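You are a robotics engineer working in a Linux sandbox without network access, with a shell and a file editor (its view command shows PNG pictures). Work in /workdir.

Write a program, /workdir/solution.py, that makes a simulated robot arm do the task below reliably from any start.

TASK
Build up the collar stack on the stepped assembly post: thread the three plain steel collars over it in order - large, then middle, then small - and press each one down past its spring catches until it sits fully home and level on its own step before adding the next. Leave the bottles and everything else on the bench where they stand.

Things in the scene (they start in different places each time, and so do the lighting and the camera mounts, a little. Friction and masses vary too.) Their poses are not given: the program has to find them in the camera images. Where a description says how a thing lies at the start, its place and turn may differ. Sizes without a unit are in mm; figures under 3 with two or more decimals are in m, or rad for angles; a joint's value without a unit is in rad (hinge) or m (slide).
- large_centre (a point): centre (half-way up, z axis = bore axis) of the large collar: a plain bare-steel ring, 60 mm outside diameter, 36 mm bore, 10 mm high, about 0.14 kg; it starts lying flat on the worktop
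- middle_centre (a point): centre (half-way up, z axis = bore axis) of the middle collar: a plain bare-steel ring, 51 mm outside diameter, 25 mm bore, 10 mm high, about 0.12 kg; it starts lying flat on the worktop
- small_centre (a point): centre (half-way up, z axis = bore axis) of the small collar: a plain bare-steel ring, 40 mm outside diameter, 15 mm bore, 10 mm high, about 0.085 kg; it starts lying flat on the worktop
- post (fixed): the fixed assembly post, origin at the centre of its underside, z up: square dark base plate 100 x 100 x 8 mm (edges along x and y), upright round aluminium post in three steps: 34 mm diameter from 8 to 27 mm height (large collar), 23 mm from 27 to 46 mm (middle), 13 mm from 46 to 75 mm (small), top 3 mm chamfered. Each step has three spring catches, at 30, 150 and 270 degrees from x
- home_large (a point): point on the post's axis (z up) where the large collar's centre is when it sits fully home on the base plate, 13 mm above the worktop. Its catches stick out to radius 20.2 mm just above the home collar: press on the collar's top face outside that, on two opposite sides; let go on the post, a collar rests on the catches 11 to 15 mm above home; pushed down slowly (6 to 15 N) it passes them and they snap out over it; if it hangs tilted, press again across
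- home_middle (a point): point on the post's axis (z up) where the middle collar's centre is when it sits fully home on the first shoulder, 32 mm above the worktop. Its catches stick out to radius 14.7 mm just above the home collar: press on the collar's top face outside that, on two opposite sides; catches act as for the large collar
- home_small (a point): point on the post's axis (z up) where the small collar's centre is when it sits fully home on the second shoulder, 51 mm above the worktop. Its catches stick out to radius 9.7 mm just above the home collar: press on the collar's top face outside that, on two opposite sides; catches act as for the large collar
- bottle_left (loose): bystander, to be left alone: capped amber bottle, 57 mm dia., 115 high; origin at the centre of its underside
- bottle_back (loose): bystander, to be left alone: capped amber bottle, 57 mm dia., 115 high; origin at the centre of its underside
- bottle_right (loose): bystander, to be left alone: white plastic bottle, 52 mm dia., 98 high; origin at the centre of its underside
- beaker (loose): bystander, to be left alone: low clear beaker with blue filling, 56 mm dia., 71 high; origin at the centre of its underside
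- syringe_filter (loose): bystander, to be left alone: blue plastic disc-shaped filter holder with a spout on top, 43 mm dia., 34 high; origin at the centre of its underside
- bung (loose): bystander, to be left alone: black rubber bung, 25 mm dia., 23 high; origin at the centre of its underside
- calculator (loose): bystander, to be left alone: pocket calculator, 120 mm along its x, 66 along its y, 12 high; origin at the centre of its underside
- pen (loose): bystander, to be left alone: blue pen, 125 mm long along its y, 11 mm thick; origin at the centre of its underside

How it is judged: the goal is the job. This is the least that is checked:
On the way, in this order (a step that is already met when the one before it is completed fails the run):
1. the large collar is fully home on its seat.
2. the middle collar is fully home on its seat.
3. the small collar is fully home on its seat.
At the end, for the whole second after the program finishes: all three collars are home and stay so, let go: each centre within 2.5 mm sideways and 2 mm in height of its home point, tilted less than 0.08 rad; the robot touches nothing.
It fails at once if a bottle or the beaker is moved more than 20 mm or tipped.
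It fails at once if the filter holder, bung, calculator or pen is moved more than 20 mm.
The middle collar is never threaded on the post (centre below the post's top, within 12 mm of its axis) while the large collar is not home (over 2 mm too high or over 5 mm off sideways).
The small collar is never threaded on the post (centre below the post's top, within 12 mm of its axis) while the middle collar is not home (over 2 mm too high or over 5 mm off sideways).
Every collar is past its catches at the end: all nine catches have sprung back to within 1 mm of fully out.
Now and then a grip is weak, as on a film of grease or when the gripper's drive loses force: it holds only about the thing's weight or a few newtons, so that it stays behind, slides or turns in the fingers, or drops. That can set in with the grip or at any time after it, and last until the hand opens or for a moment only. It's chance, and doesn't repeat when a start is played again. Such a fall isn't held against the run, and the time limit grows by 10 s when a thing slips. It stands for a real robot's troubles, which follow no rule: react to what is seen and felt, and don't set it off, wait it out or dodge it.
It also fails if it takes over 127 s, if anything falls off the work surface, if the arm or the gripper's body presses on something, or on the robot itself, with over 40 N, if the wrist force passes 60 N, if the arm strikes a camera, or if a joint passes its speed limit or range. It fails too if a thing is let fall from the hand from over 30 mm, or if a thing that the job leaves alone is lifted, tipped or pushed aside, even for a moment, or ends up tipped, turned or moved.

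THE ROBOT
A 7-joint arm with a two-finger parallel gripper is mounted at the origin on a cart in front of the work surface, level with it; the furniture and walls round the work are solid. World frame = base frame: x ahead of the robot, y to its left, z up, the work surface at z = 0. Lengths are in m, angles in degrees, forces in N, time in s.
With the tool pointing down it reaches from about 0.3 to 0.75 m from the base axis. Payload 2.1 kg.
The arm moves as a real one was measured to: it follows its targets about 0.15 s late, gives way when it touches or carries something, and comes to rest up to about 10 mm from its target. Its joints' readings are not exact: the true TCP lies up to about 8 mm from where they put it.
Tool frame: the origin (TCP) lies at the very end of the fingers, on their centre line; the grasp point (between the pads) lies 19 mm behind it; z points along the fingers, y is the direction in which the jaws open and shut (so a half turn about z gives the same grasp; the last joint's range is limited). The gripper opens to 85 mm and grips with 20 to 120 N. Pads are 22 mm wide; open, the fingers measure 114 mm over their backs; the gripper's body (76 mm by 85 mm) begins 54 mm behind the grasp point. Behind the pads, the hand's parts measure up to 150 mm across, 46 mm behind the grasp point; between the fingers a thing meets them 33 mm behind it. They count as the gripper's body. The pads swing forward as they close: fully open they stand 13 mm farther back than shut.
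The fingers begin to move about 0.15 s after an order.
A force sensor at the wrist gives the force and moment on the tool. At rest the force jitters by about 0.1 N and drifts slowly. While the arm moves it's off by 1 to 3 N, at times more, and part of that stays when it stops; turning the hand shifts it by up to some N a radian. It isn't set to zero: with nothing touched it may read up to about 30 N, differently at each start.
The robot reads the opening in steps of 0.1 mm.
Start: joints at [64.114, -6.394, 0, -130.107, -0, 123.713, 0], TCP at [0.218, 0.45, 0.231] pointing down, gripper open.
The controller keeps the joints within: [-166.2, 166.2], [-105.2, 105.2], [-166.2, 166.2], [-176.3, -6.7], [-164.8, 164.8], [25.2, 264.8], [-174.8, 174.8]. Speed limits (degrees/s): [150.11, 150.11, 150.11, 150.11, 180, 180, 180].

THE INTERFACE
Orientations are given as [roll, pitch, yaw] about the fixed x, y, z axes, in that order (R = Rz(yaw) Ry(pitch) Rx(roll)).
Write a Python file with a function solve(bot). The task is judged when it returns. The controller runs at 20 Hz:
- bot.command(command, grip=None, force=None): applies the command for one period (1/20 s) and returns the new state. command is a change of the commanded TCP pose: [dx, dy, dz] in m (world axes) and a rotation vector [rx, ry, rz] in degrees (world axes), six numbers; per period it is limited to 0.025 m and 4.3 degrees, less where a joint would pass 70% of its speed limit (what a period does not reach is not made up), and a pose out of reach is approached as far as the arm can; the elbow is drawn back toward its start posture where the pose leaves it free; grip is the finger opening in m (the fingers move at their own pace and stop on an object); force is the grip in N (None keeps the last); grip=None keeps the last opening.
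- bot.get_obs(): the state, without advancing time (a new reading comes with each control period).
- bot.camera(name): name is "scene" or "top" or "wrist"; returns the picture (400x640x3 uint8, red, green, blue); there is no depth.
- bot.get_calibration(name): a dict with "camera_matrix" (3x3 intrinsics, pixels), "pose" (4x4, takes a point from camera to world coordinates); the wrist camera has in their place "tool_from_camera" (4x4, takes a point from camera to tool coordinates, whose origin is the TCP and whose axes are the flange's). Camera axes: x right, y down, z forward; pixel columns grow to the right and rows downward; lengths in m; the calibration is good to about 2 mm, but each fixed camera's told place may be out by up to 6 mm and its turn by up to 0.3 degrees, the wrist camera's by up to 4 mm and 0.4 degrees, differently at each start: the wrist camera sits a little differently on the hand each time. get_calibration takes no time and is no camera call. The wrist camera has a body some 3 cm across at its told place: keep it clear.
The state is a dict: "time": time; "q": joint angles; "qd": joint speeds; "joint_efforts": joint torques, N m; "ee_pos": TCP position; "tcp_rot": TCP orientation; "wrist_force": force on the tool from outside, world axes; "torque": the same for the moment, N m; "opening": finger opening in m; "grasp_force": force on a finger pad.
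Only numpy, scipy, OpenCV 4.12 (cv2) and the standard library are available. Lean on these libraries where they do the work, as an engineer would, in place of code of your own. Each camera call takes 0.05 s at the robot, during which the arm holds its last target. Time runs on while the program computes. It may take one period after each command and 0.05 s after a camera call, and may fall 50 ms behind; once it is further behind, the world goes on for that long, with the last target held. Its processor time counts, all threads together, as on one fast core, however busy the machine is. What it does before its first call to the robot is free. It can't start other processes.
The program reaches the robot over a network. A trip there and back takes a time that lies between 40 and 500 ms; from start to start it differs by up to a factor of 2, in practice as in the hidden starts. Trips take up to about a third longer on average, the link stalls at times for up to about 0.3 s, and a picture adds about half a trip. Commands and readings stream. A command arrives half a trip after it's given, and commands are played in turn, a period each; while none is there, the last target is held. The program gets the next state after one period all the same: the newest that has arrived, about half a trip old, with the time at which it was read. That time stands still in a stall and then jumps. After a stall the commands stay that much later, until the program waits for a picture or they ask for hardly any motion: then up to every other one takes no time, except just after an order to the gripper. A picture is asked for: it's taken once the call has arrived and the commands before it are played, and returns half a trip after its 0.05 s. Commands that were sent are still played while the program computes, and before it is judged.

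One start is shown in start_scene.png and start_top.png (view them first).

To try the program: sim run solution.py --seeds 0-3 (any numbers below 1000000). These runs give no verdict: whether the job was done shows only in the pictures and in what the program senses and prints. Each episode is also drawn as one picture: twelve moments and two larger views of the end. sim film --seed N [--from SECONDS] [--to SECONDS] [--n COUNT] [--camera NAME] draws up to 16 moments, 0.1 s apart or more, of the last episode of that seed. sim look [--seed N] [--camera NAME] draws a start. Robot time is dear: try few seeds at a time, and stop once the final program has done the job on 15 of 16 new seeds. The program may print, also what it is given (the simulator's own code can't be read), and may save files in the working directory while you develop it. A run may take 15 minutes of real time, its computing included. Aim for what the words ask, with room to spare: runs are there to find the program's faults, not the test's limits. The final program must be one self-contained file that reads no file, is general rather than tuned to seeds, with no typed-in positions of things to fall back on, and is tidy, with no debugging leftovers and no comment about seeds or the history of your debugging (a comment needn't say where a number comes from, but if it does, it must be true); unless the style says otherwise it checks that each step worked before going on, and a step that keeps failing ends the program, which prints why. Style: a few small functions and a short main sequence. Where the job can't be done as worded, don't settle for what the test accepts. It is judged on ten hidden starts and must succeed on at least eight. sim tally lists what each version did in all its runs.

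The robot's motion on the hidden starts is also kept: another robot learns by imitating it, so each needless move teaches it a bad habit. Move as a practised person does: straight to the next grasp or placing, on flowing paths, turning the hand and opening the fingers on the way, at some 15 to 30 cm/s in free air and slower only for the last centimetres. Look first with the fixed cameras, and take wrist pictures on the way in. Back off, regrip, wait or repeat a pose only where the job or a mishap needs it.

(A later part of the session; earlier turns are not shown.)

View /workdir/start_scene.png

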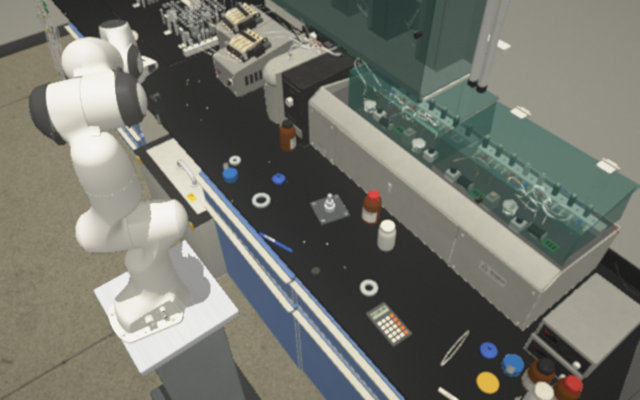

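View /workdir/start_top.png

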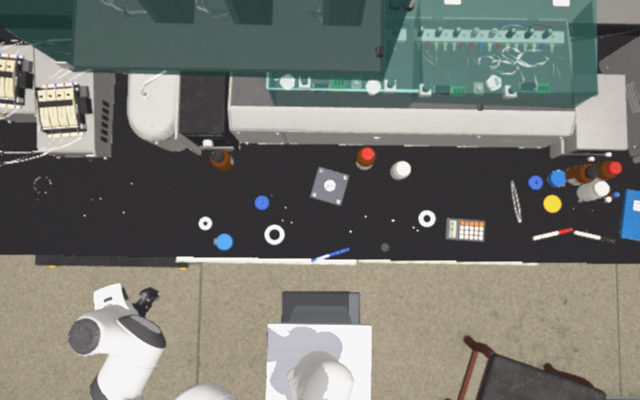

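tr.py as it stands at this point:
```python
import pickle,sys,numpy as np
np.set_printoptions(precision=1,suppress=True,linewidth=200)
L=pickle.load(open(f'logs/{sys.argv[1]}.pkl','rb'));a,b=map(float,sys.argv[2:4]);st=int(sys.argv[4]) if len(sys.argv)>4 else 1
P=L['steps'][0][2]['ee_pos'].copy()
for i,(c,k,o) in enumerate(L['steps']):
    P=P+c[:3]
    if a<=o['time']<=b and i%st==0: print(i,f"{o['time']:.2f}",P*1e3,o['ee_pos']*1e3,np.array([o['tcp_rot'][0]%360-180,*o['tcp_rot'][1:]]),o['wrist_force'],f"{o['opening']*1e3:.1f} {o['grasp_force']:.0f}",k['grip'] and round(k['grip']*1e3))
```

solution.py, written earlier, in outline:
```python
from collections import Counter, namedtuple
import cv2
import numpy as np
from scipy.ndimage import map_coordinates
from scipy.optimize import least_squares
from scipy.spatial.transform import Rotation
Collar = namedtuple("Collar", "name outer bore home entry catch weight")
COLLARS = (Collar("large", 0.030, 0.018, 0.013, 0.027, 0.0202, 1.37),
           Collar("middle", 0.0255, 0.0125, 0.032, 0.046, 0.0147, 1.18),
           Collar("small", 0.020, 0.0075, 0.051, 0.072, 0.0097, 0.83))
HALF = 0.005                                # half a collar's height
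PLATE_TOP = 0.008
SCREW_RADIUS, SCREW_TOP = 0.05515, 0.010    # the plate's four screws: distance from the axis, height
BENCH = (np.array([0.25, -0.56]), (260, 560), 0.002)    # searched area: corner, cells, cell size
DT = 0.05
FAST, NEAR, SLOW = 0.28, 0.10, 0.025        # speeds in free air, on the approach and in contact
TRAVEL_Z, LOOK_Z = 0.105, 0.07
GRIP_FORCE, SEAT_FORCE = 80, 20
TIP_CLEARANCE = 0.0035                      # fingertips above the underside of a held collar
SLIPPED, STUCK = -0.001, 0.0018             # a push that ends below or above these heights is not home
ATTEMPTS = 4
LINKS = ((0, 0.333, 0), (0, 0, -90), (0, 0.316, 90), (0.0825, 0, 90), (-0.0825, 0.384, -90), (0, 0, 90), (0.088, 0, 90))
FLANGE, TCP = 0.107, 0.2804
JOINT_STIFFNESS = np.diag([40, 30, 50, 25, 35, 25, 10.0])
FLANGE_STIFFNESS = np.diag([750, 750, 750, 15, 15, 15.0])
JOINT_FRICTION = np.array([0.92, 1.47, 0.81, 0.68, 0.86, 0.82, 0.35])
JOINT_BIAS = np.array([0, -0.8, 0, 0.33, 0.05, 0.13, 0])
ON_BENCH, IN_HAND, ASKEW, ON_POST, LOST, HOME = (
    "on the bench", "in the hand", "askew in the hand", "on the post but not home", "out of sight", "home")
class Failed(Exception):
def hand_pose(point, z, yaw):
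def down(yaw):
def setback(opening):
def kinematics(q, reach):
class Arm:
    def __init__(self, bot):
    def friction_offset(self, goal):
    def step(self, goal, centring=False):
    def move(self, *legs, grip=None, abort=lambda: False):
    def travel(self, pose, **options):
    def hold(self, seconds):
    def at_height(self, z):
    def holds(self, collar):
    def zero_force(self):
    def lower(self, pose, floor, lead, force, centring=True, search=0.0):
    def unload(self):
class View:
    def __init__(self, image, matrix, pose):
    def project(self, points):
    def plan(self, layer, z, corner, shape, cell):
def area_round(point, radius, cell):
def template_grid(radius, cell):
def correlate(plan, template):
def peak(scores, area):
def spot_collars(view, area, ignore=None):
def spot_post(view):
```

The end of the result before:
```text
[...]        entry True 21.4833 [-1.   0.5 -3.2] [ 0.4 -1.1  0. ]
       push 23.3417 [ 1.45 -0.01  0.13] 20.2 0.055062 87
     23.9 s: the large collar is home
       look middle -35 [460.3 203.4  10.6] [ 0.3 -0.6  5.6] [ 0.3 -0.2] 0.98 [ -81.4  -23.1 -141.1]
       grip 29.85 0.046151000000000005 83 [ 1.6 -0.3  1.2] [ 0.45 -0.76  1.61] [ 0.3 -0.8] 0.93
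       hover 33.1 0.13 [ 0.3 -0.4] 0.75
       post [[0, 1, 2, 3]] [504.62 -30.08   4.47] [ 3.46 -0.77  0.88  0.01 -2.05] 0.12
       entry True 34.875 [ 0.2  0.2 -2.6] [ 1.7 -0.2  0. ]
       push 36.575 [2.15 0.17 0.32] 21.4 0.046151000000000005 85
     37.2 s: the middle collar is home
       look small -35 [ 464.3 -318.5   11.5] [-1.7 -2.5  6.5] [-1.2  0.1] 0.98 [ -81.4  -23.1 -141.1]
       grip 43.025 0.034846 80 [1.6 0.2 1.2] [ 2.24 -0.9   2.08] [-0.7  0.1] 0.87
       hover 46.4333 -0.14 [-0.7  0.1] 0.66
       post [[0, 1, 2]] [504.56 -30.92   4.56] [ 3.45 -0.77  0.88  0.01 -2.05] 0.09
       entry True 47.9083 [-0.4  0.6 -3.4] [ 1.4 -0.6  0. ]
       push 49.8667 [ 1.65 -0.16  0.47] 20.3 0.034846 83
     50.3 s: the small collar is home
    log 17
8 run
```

```bash
cd /workdir; python3 tr.py 17 3.2 9.2 2; sim film --seed 13 --from 3.5 --to 9 --n 6 --camera scene; python3 tr.py 17 17 20.5 2;python3 tr.py 16 4.2 8.2 2
```

```text
52 3.21 [594.4 341.1  68.3] [586.8 334.5  79.5] [-0.5  0.3 10.3] [-0.7 17.3  5. ] 77.9 0 78
54 3.29 [594.4 341.1  68.3] [585.1 336.6  75.4] [-0.4  0.6 10.2] [-1.6 17.3  4.3] 77.9 0 78
56 4.12 [592.1 338.6  70.2] [587.7 338.4  69.6] [0.2 0.3 9.9] [-1.2 17.3  4.8] 77.9 0 78
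58 4.25 [590.7 336.5  69.9] [587.7 338.4  69.6] [0.2 0.3 9.9] [-1.3 17.5  4.8] 77.9 0 78
60 4.35 [591.5 337.6  63.1] [587.6 338.5  69.6] [0.3 0.3 9.9] [-1.2 17.3  4.8] 77.9 0 78
62 4.45 [591.6 338.   53.2] [587.6 338.5  69.5] [0.3 0.3 9.9] [-1.2 17.4  4.8] 77.9 0 78
64 4.55 [591.3 338.1  41.1] [587.6 338.6  69.6] [0.2 0.3 9.9] [-1.2 17.2  4.8] 77.9 0 78
66 4.65 [591.1 338.1  29.4] [588.3 337.5  69.6] [-0.1  0.2 10. ] [-1.2 17.4  4.6] 77.9 0 78
68 4.71 [590.2 339.8  19.5] [588.6 336.8  69.4] [-0.3  0.1 10. ] [-1.3 17.4  5.1] 77.9 0 78
70 4.81 [589.4 341.3  12.1] [587.8 336.2  67.6] [-0.5  0.  10. ] [-1.3 17.3  5.5] 77.9 0 78
72 4.95 [590.8 342.9   7.3] [585.3 335.8  57.7] [-0.4  0.2 10. ] [-1.5 17.3  5.2] 77.9 0 78
74 5.04 [591.5 343.6   4.6] [584.4 335.   46.2] [-0.4  0.2 10. ] [-1.8 17.3  5.1] 77.9 0 78
76 5.15 [591.8 343.8   3.3] [584.1 334.4  31.1] [-0.3  0.3  9.9] [-0.1 17.5  4.9] 77.9 0 78
78 5.25 [592.1 343.5   2.9] [583.3 335.2  19.1] [-0.1  0.3  9.9] [-14.3  13.2  16.2] 77.9 0 78
80 5.33 [593.  341.7   2.8] [581.7 336.6  14.5] [0.2 0.4 9.8] [-7.7 15.7  6.5] 77.9 0 78
82 5.44 [593.  341.7   2.8] [580.3 338.3  10. ] [0.6 0.5 9.8] [-3.6 18.2  4.5] 77.9 0 46
84 5.54 [593.  341.7   2.8] [579.9 339.3   7.2] [0.8 0.6 9.8] [-6.9 17.1  6.3] 77.9 0 46
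86 5.63 [593.  341.7   2.8] [579.7 340.    6.3] [0.9 0.6 9.8] [-7.5 17.   6.3] 77.9 0 46
88 5.75 [593.  341.7   2.8] [579.5 340.4   6.2] [1.  0.6 9.8] [-7.6 16.8  6.3] 77.9 0 46
90 5.84 [593.  341.7   2.8] [579.7 340.2   6.2] [1.  0.6 9.8] [-9.7 15.7  6.5] 77.9 0 46
92 6.61 [590.7 340.5   3.6] [580.  340.    6.5] [ 0.6  0.5 10.5] [-10.4  16.4   7.9] 56.8 28 46
94 6.70 [588.5 339.4   4.6] [580.  340.    6.5] [ 0.7  0.5 10.5] [-10.7  16.2   8.3] 56.5 34 46
96 6.78 [587.7 338.9   5.3] [580.  340.1   6.6] [ 0.7  0.5 10.5] [-10.8  16.2   8.4] 56.5 34 46
98 6.78 [587.5 338.8   5.6] [580.  340.1   6.6] [ 0.7  0.5 10.5] [-10.8  16.2   8.4] 56.5 34 72
100 6.99 [587.5 338.8   5.6] [580.  340.1   6.5] [ 0.7  0.5 10.5] [-10.7  16.2   8.4] 56.5 34 72
102 7.09 [587.5 338.8   5.6] [580.  340.1   6.5] [ 0.6  0.5 10.5] [-9.7 16.1  8.1] 56.5 34 72
104 7.19 [587.5 338.8   5.6] [580.  340.    6.5] [ 0.6  0.5 10.5] [-9.  16.5  7.8] 56.5 34 46
106 7.27 [587.5 338.8   5.6] [580.  340.1   6.5] [ 0.6  0.5 10.5] [-7.9 16.7  7.1] 56.5 34 46
108 7.34 [587.5 338.8   5.6] [580.1 340.1   6.6] [ 0.6  0.5 10.4] [-6.1 17.5  5.3] 56.5 34 46
110 7.49 [587.5 338.8   5.6] [580.2 339.9   6.6] [ 0.5  0.4 10.3] [-6.2 17.7  5. ] 61.2 0 46
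112 7.58 [587.5 338.8   5.6] [580.4 339.7   6.4] [ 0.4  0.4 10.2] [-5.9 17.5  4.6] 71.7 0 46
114 8.33 [589.7 340.    5.3] [580.2 339.6   7.4] [ 0.2  0.5 10.1] [-7.3 17.6  6.1] 58.3 2 46
116 8.47 [591.8 341.    5.2] [580.1 339.6   7.4] [ 0.2  0.5 10.1] [-7.2 17.5  6.2] 58.3 2 46
118 8.56 [592.4 341.3   5.3] [580.2 339.6   7.4] [ 0.2  0.5 10.1] [-7.2 17.5  6.1] 58.3 2 46
120 8.66 [592.4 341.3   5.5] [580.2 339.6   7.4] [ 0.2  0.5 10.1] [-7.3 17.5  6.1] 58.3 2 72
122 8.74 [592.4 341.3   5.5] [580.2 339.7   7.4] [ 0.2  0.5 10.1] [-7.2 17.5  6.1] 58.3 2 72
124 8.88 [592.4 341.3   5.5] [580.2 339.6   7.4] [ 0.2  0.5 10.1] [-8.  17.2  6.4] 58.3 2 72
126 8.97 [591.7 341.    6.2] [580.2 339.6   7.4] [ 0.2  0.5 10.1] [-9.3 16.7  7. ] 58.3 2 72
128 9.07 [588.6 339.4  11.2] [580.2 339.5   7.3] [ 0.2  0.5 10.2] [-9.8 16.4  7.2] 58.3 2 72
130 9.12 [585.  337.8  24.3] [580.1 339.6   7.3] [ 0.2  0.5 10.2] [-10.3  16.1   7.3] 58.3 2 72
picture: /workdir/pics/part_0_13.png
258 17.06 [509.8 -27.2  92.3] [505.4 -30.6 107.8] [ -0.1   0.3 -34.8] [-0.9 16.7  3.8] 55.1 84 46
260 17.16 [509.8 -27.2  92.3] [503.4 -32.2 105.2] [ -0.    0.2 -35. ] [-0.4 17.1  3.2] 55.1 84 46
262 17.25 [509.8 -27.2  92.3] [501.9 -30.5 102.8] [  0.1   0.2 -34.8] [-0.8 17.7  3.7] 55.1 84 46
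264 18.06 [508.6 -27.   92.7] [502.8 -28.3  92.2] [  0.2  -0.1 -34.6] [-0.5 17.4  3.7] 55.1 84 46
266 18.22 [507.7 -27.3  92.4] [502.8 -28.2  92.2] [  0.2  -0.1 -34.6] [-0.6 17.4  3.5] 55.1 84 46
268 18.30 [507.9 -28.2  89.9] [502.8 -28.2  92.2] [  0.2  -0.1 -34.6] [-0.5 17.4  3.6] 55.1 84 46
270 18.39 [512.4 -30.7  83.4] [502.8 -28.2  92.2] [  0.2  -0.1 -34.6] [-0.6 17.4  3.6] 55.1 84 46
272 18.49 [514.3 -31.   74.7] [502.8 -28.2  92.2] [  0.2  -0.1 -34.6] [-0.6 17.4  3.5] 55.1 84 46
274 18.62 [514.9 -31.1  66. ] [503.1 -28.1  92.4] [  0.3  -0.1 -34.6] [-0.7 17.4  3.3] 55.1 84 46
276 18.72 [515.1 -31.   58.9] [504.5 -27.9  92.9] [  0.3  -0.2 -34.7] [-0.5 17.4  3.6] 55.1 84 46
278 18.82 [515.1 -31.   54. ] [505.5 -28.1  92. ] [  0.3  -0.2 -34.8] [-0.5 17.4  4.1] 55.1 84 46
280 18.92 [515.1 -31.   51.1] [505.  -29.3  88.5] [  0.1   0.1 -34.9] [-0.4 17.4  3.7] 55.1 84 46
282 19.01 [515.1 -31.   49.8] [504.4 -31.3  82.6] [ -0.1   0.3 -35.1] [-0.4 17.1  3.9] 55.1 84 46
284 19.10 [515.1 -31.   49.4] [504.8 -32.4  74.4] [ -0.2   0.2 -35.1] [-0.2 17.4  4.2] 55.1 84 46
286 19.18 [515.1 -31.   49.3] [505.1 -32.5  66.1] [ -0.3   0.2 -35.1] [-0.6 17.8  3.5] 55.1 84 46
288 19.28 [515.1 -31.   49.3] [505.4 -32.1  57.6] [ -0.3   0.2 -35. ] [-0.2 17.7  3.7] 55.1 84 46
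290 19.38 [515.1 -31.   49.3] [506.1 -31.9  52.2] [ -0.3   0.2 -35. ] [-0.1 18.   3.4] 55.1 84 46
292 20.24 [511.7 -30.6  47.1] [507.8 -31.6  49.7] [  0.1   0.2 -35. ] [-0.5 17.4  3.5] 55.1 84 46
294 20.32 [510.8 -30.5  43. ] [507.9 -31.5  49.7] [  0.1   0.2 -35. ] [-0.5 17.5  3.5] 55.1 84 46
296 20.42 [510.4 -30.5  40.2] [507.9 -31.5  49.7] [  0.1   0.2 -35. ] [-0.4 17.4  3.5] 55.1 84 46
74 4.22 [ 463.1 -368.6   76.8] [ 438.2 -299.6  116.3] [-1.4 -0.1 37.5] [-6.2  5.4 -5.2] 77.9 0 78
76 4.34 [ 463.1 -368.6   72.6] [ 445.1 -313.4  114.7] [-1.4 -0.2 36.9] [-5.3  5.5 -5.1] 77.9 0 78
78 4.43 [ 464.1 -369.8   69.7] [ 448.9 -335.5  115.2] [-1.4 -0.3 36.1] [-5.4  4.2 -3.8] 77.9 0 78
80 4.53 [ 466.  -372.2   68.2] [ 451.3 -357.4  110.9] [-1.1 -0.3 35.4] [-6.6  2.3 -3.1] 77.9 0 78
82 4.61 [ 464.5 -374.7   68.1] [ 453.3 -366.7  103.3] [-0.8 -0.1 35.1] [-6.9  2.1 -3.9] 77.9 0 78
84 4.68 [ 464.5 -374.7   68.1] [ 455.2 -369.6   93.6] [-0.3  0.1 35. ] [-6.   2.7 -4.6] 77.9 0 78
86 4.74 [ 464.5 -374.7   68.1] [ 456.4 -368.8   86.3] [ 0.2  0.3 35.1] [-6.2  4.1 -5.4] 77.9 0 78
88 5.68 [ 461.9 -373.1   70.5] [ 462.4 -369.7   66.9] [ 0.4 -0.3 35.3] [-6.1  3.7 -4.4] 77.9 0 78
90 5.75 [ 459.6 -371.7   71.5] [ 462.4 -369.8   66.8] [ 0.3 -0.3 35.3] [-6.   3.6 -4.2] 77.9 0 78
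92 5.86 [ 461.4 -372.9   64.7] [ 462.5 -369.7   66.8] [ 0.3 -0.3 35.4] [-5.9  3.5 -4.1] 77.9 0 78
94 5.97 [ 465.9 -375.4   52.9] [ 462.6 -369.6   66.8] [ 0.3 -0.3 35.4] [-5.9  3.6 -4.2] 77.9 0 78
96 6.07 [ 471.5 -376.    39.4] [ 462.6 -369.6   66.8] [ 0.3 -0.3 35.4] [-6.   3.6 -4.1] 77.9 0 78
98 6.16 [ 475.  -375.9   26.8] [ 462.4 -369.9   66.8] [ 0.3 -0.2 35.3] [-5.9  3.5 -4.2] 77.9 0 78
100 6.29 [ 476.4 -375.9   16.6] [ 461.6 -370.8   66.8] [ 0.1  0.3 35.2] [-6.   3.5 -4. ] 77.9 0 78
102 6.38 [ 476.7 -375.9    9.2] [ 461.6 -369.7   65. ] [ 0.1  0.4 35.2] [-6.   3.4 -4.1] 77.9 0 78
104 6.47 [ 476.8 -375.8    4.4] [ 462.1 -368.2   61.2] [ 0.1  0.2 35.1] [-6.7  4.  -4.1] 77.9 0 78
106 6.57 [ 476.8 -375.8    1.7] [ 463.2 -367.7   51.7] [ 0.1  0.1 35.1] [-6.3  3.6 -3.5] 77.9 0 78
108 6.67 [ 476.8 -375.7    0.5] [ 464.7 -367.8   36.5] [ 0.1  0.1 35.2] [-6.   3.7 -4.7] 77.9 0 78
110 6.78 [ 476.9 -375.7   -0. ] [ 466.6 -368.5   22.5] [ 0.1  0.2 35.2] [-5.5  4.  -4.9] 77.9 0 78
112 6.87 [ 476.9 -375.7   -0.1] [ 468.1 -369.4   12.4] [ 0.1  0.1 35.2] [-5.7  3.9 -5.1] 77.9 0 78
114 6.98 [ 476.9 -375.7   -0.1] [ 469.5 -370.2    5.1] [ 0.1 -0.1 35.1] [-5.5  3.5 -4.7] 77.9 0 46
116 7.08 [ 476.9 -375.7   -0.1] [ 470.7 -370.4    2.8] [ 0.1 -0.4 35. ] [-6.1  3.7 -4.3] 77.9 0 46
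118 7.17 [ 476.9 -375.7   -0.1] [ 471.4 -370.2    2.4] [ 0.1 -0.7 35. ] [-6.3  3.8 -4.2] 77.9 0 46
120 7.29 [ 476.9 -375.7   -0.1] [ 472.4 -369.7    2.1] [ 0.2 -1.  34.9] [-6.1  3.5 -4.2] 77.9 0 46
122 7.38 [ 476.9 -375.7   -0.1] [ 472.7 -369.5    1.8] [ 0.2 -1.1 34.9] [-6.1  3.7 -4.5] 77.9 0 46
124 8.08 [ 473.7 -373.6    1.3] [ 475.  -371.2    2.6] [ 0.  -1.4 35.8] [-7.   4.6  1.3] 55.9 85 46
```

View /workdir/pics/part_0_13.png

```bash
cd /workdir; sim film --seed 13 --from 5.5 --to 14.2 --n 4 --camera top; python3 - <<'E'
import pickle,cv2,numpy as np
from solution import *
L=pickle.load(open('logs/17.pkl','rb'));c=L['cal']['top'];im=L['pics'][0][1]
ims=[cv2.resize(im[60:260,80:320,::-1],None,fx=4,fy=4,interpolation=cv2.INTER_CUBIC)]
d=pickle.load(open('d/start0.pkl','rb'));ims.append(cv2.resize(d['scene'][0][10:210,170:410,::-1],None,fx=4,fy=4,interpolation=cv2.INTER_CUBIC))
cv2.imwrite('m0.png',np.hstack(ims));print(c,d['scene'][1])
E
```

View /workdir/m0.png

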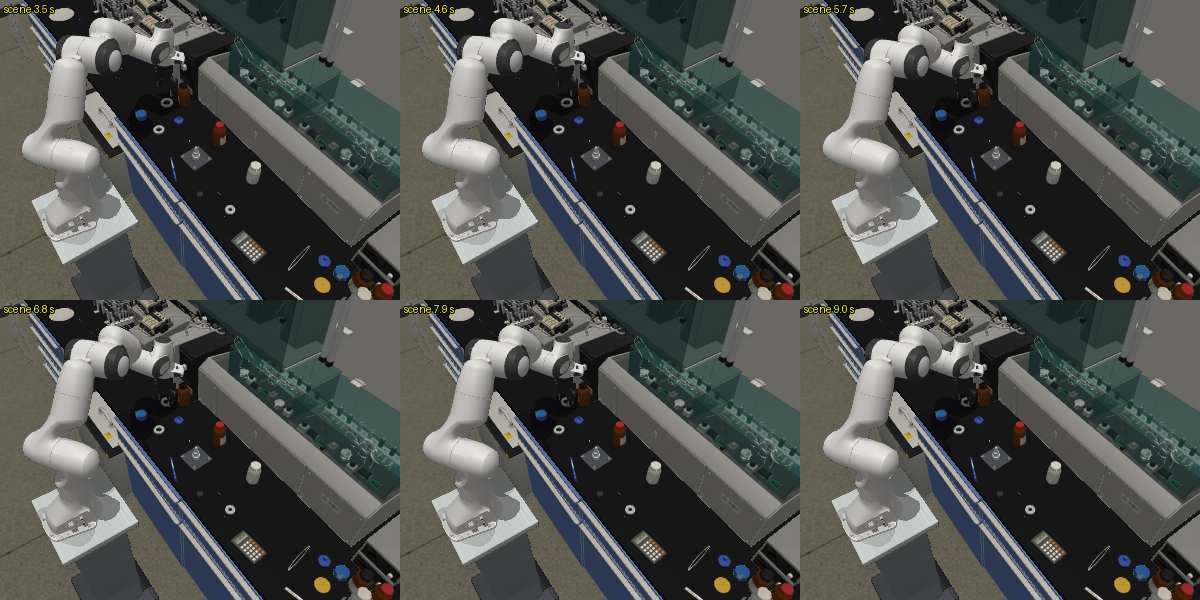

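```text
picture: /workdir/pics/part_1_13.png
{'camera_matrix': array([[495.52579432,   0.        , 324.63557507],
       [  0.        , 495.52579432, 197.60895026],
       [  0.        ,   0.        ,   1.        ]]), 'pose': array([[-0.01909918, -0.99884324,  0.04412929,  0.44466554],
       [-0.99972392,  0.01968297,  0.01283247, -0.0324273 ],
       [-0.01368622, -0.04387201, -0.99894341,  1.54111249],
       [ 0.        ,  0.        ,  0.        ,  1.        ]])} {'camera_matrix': array([[534.73344758,   0.        , 318.23045181],
       [  0.        , 534.73344758, 201.96004741],
       [  0.        ,   0.        ,   1.        ]]), 'pose': array([[ 0.80206564, -0.45949972,  0.3815111 , -0.12062269],
       [-0.59678715, -0.59186906,  0.54178973, -0.92459307],
       [-0.02314762, -0.66223185, -0.74894136,  1.29019215],
       [ 0.        ,  0.        ,  0.        ,  1.        ]])}
```

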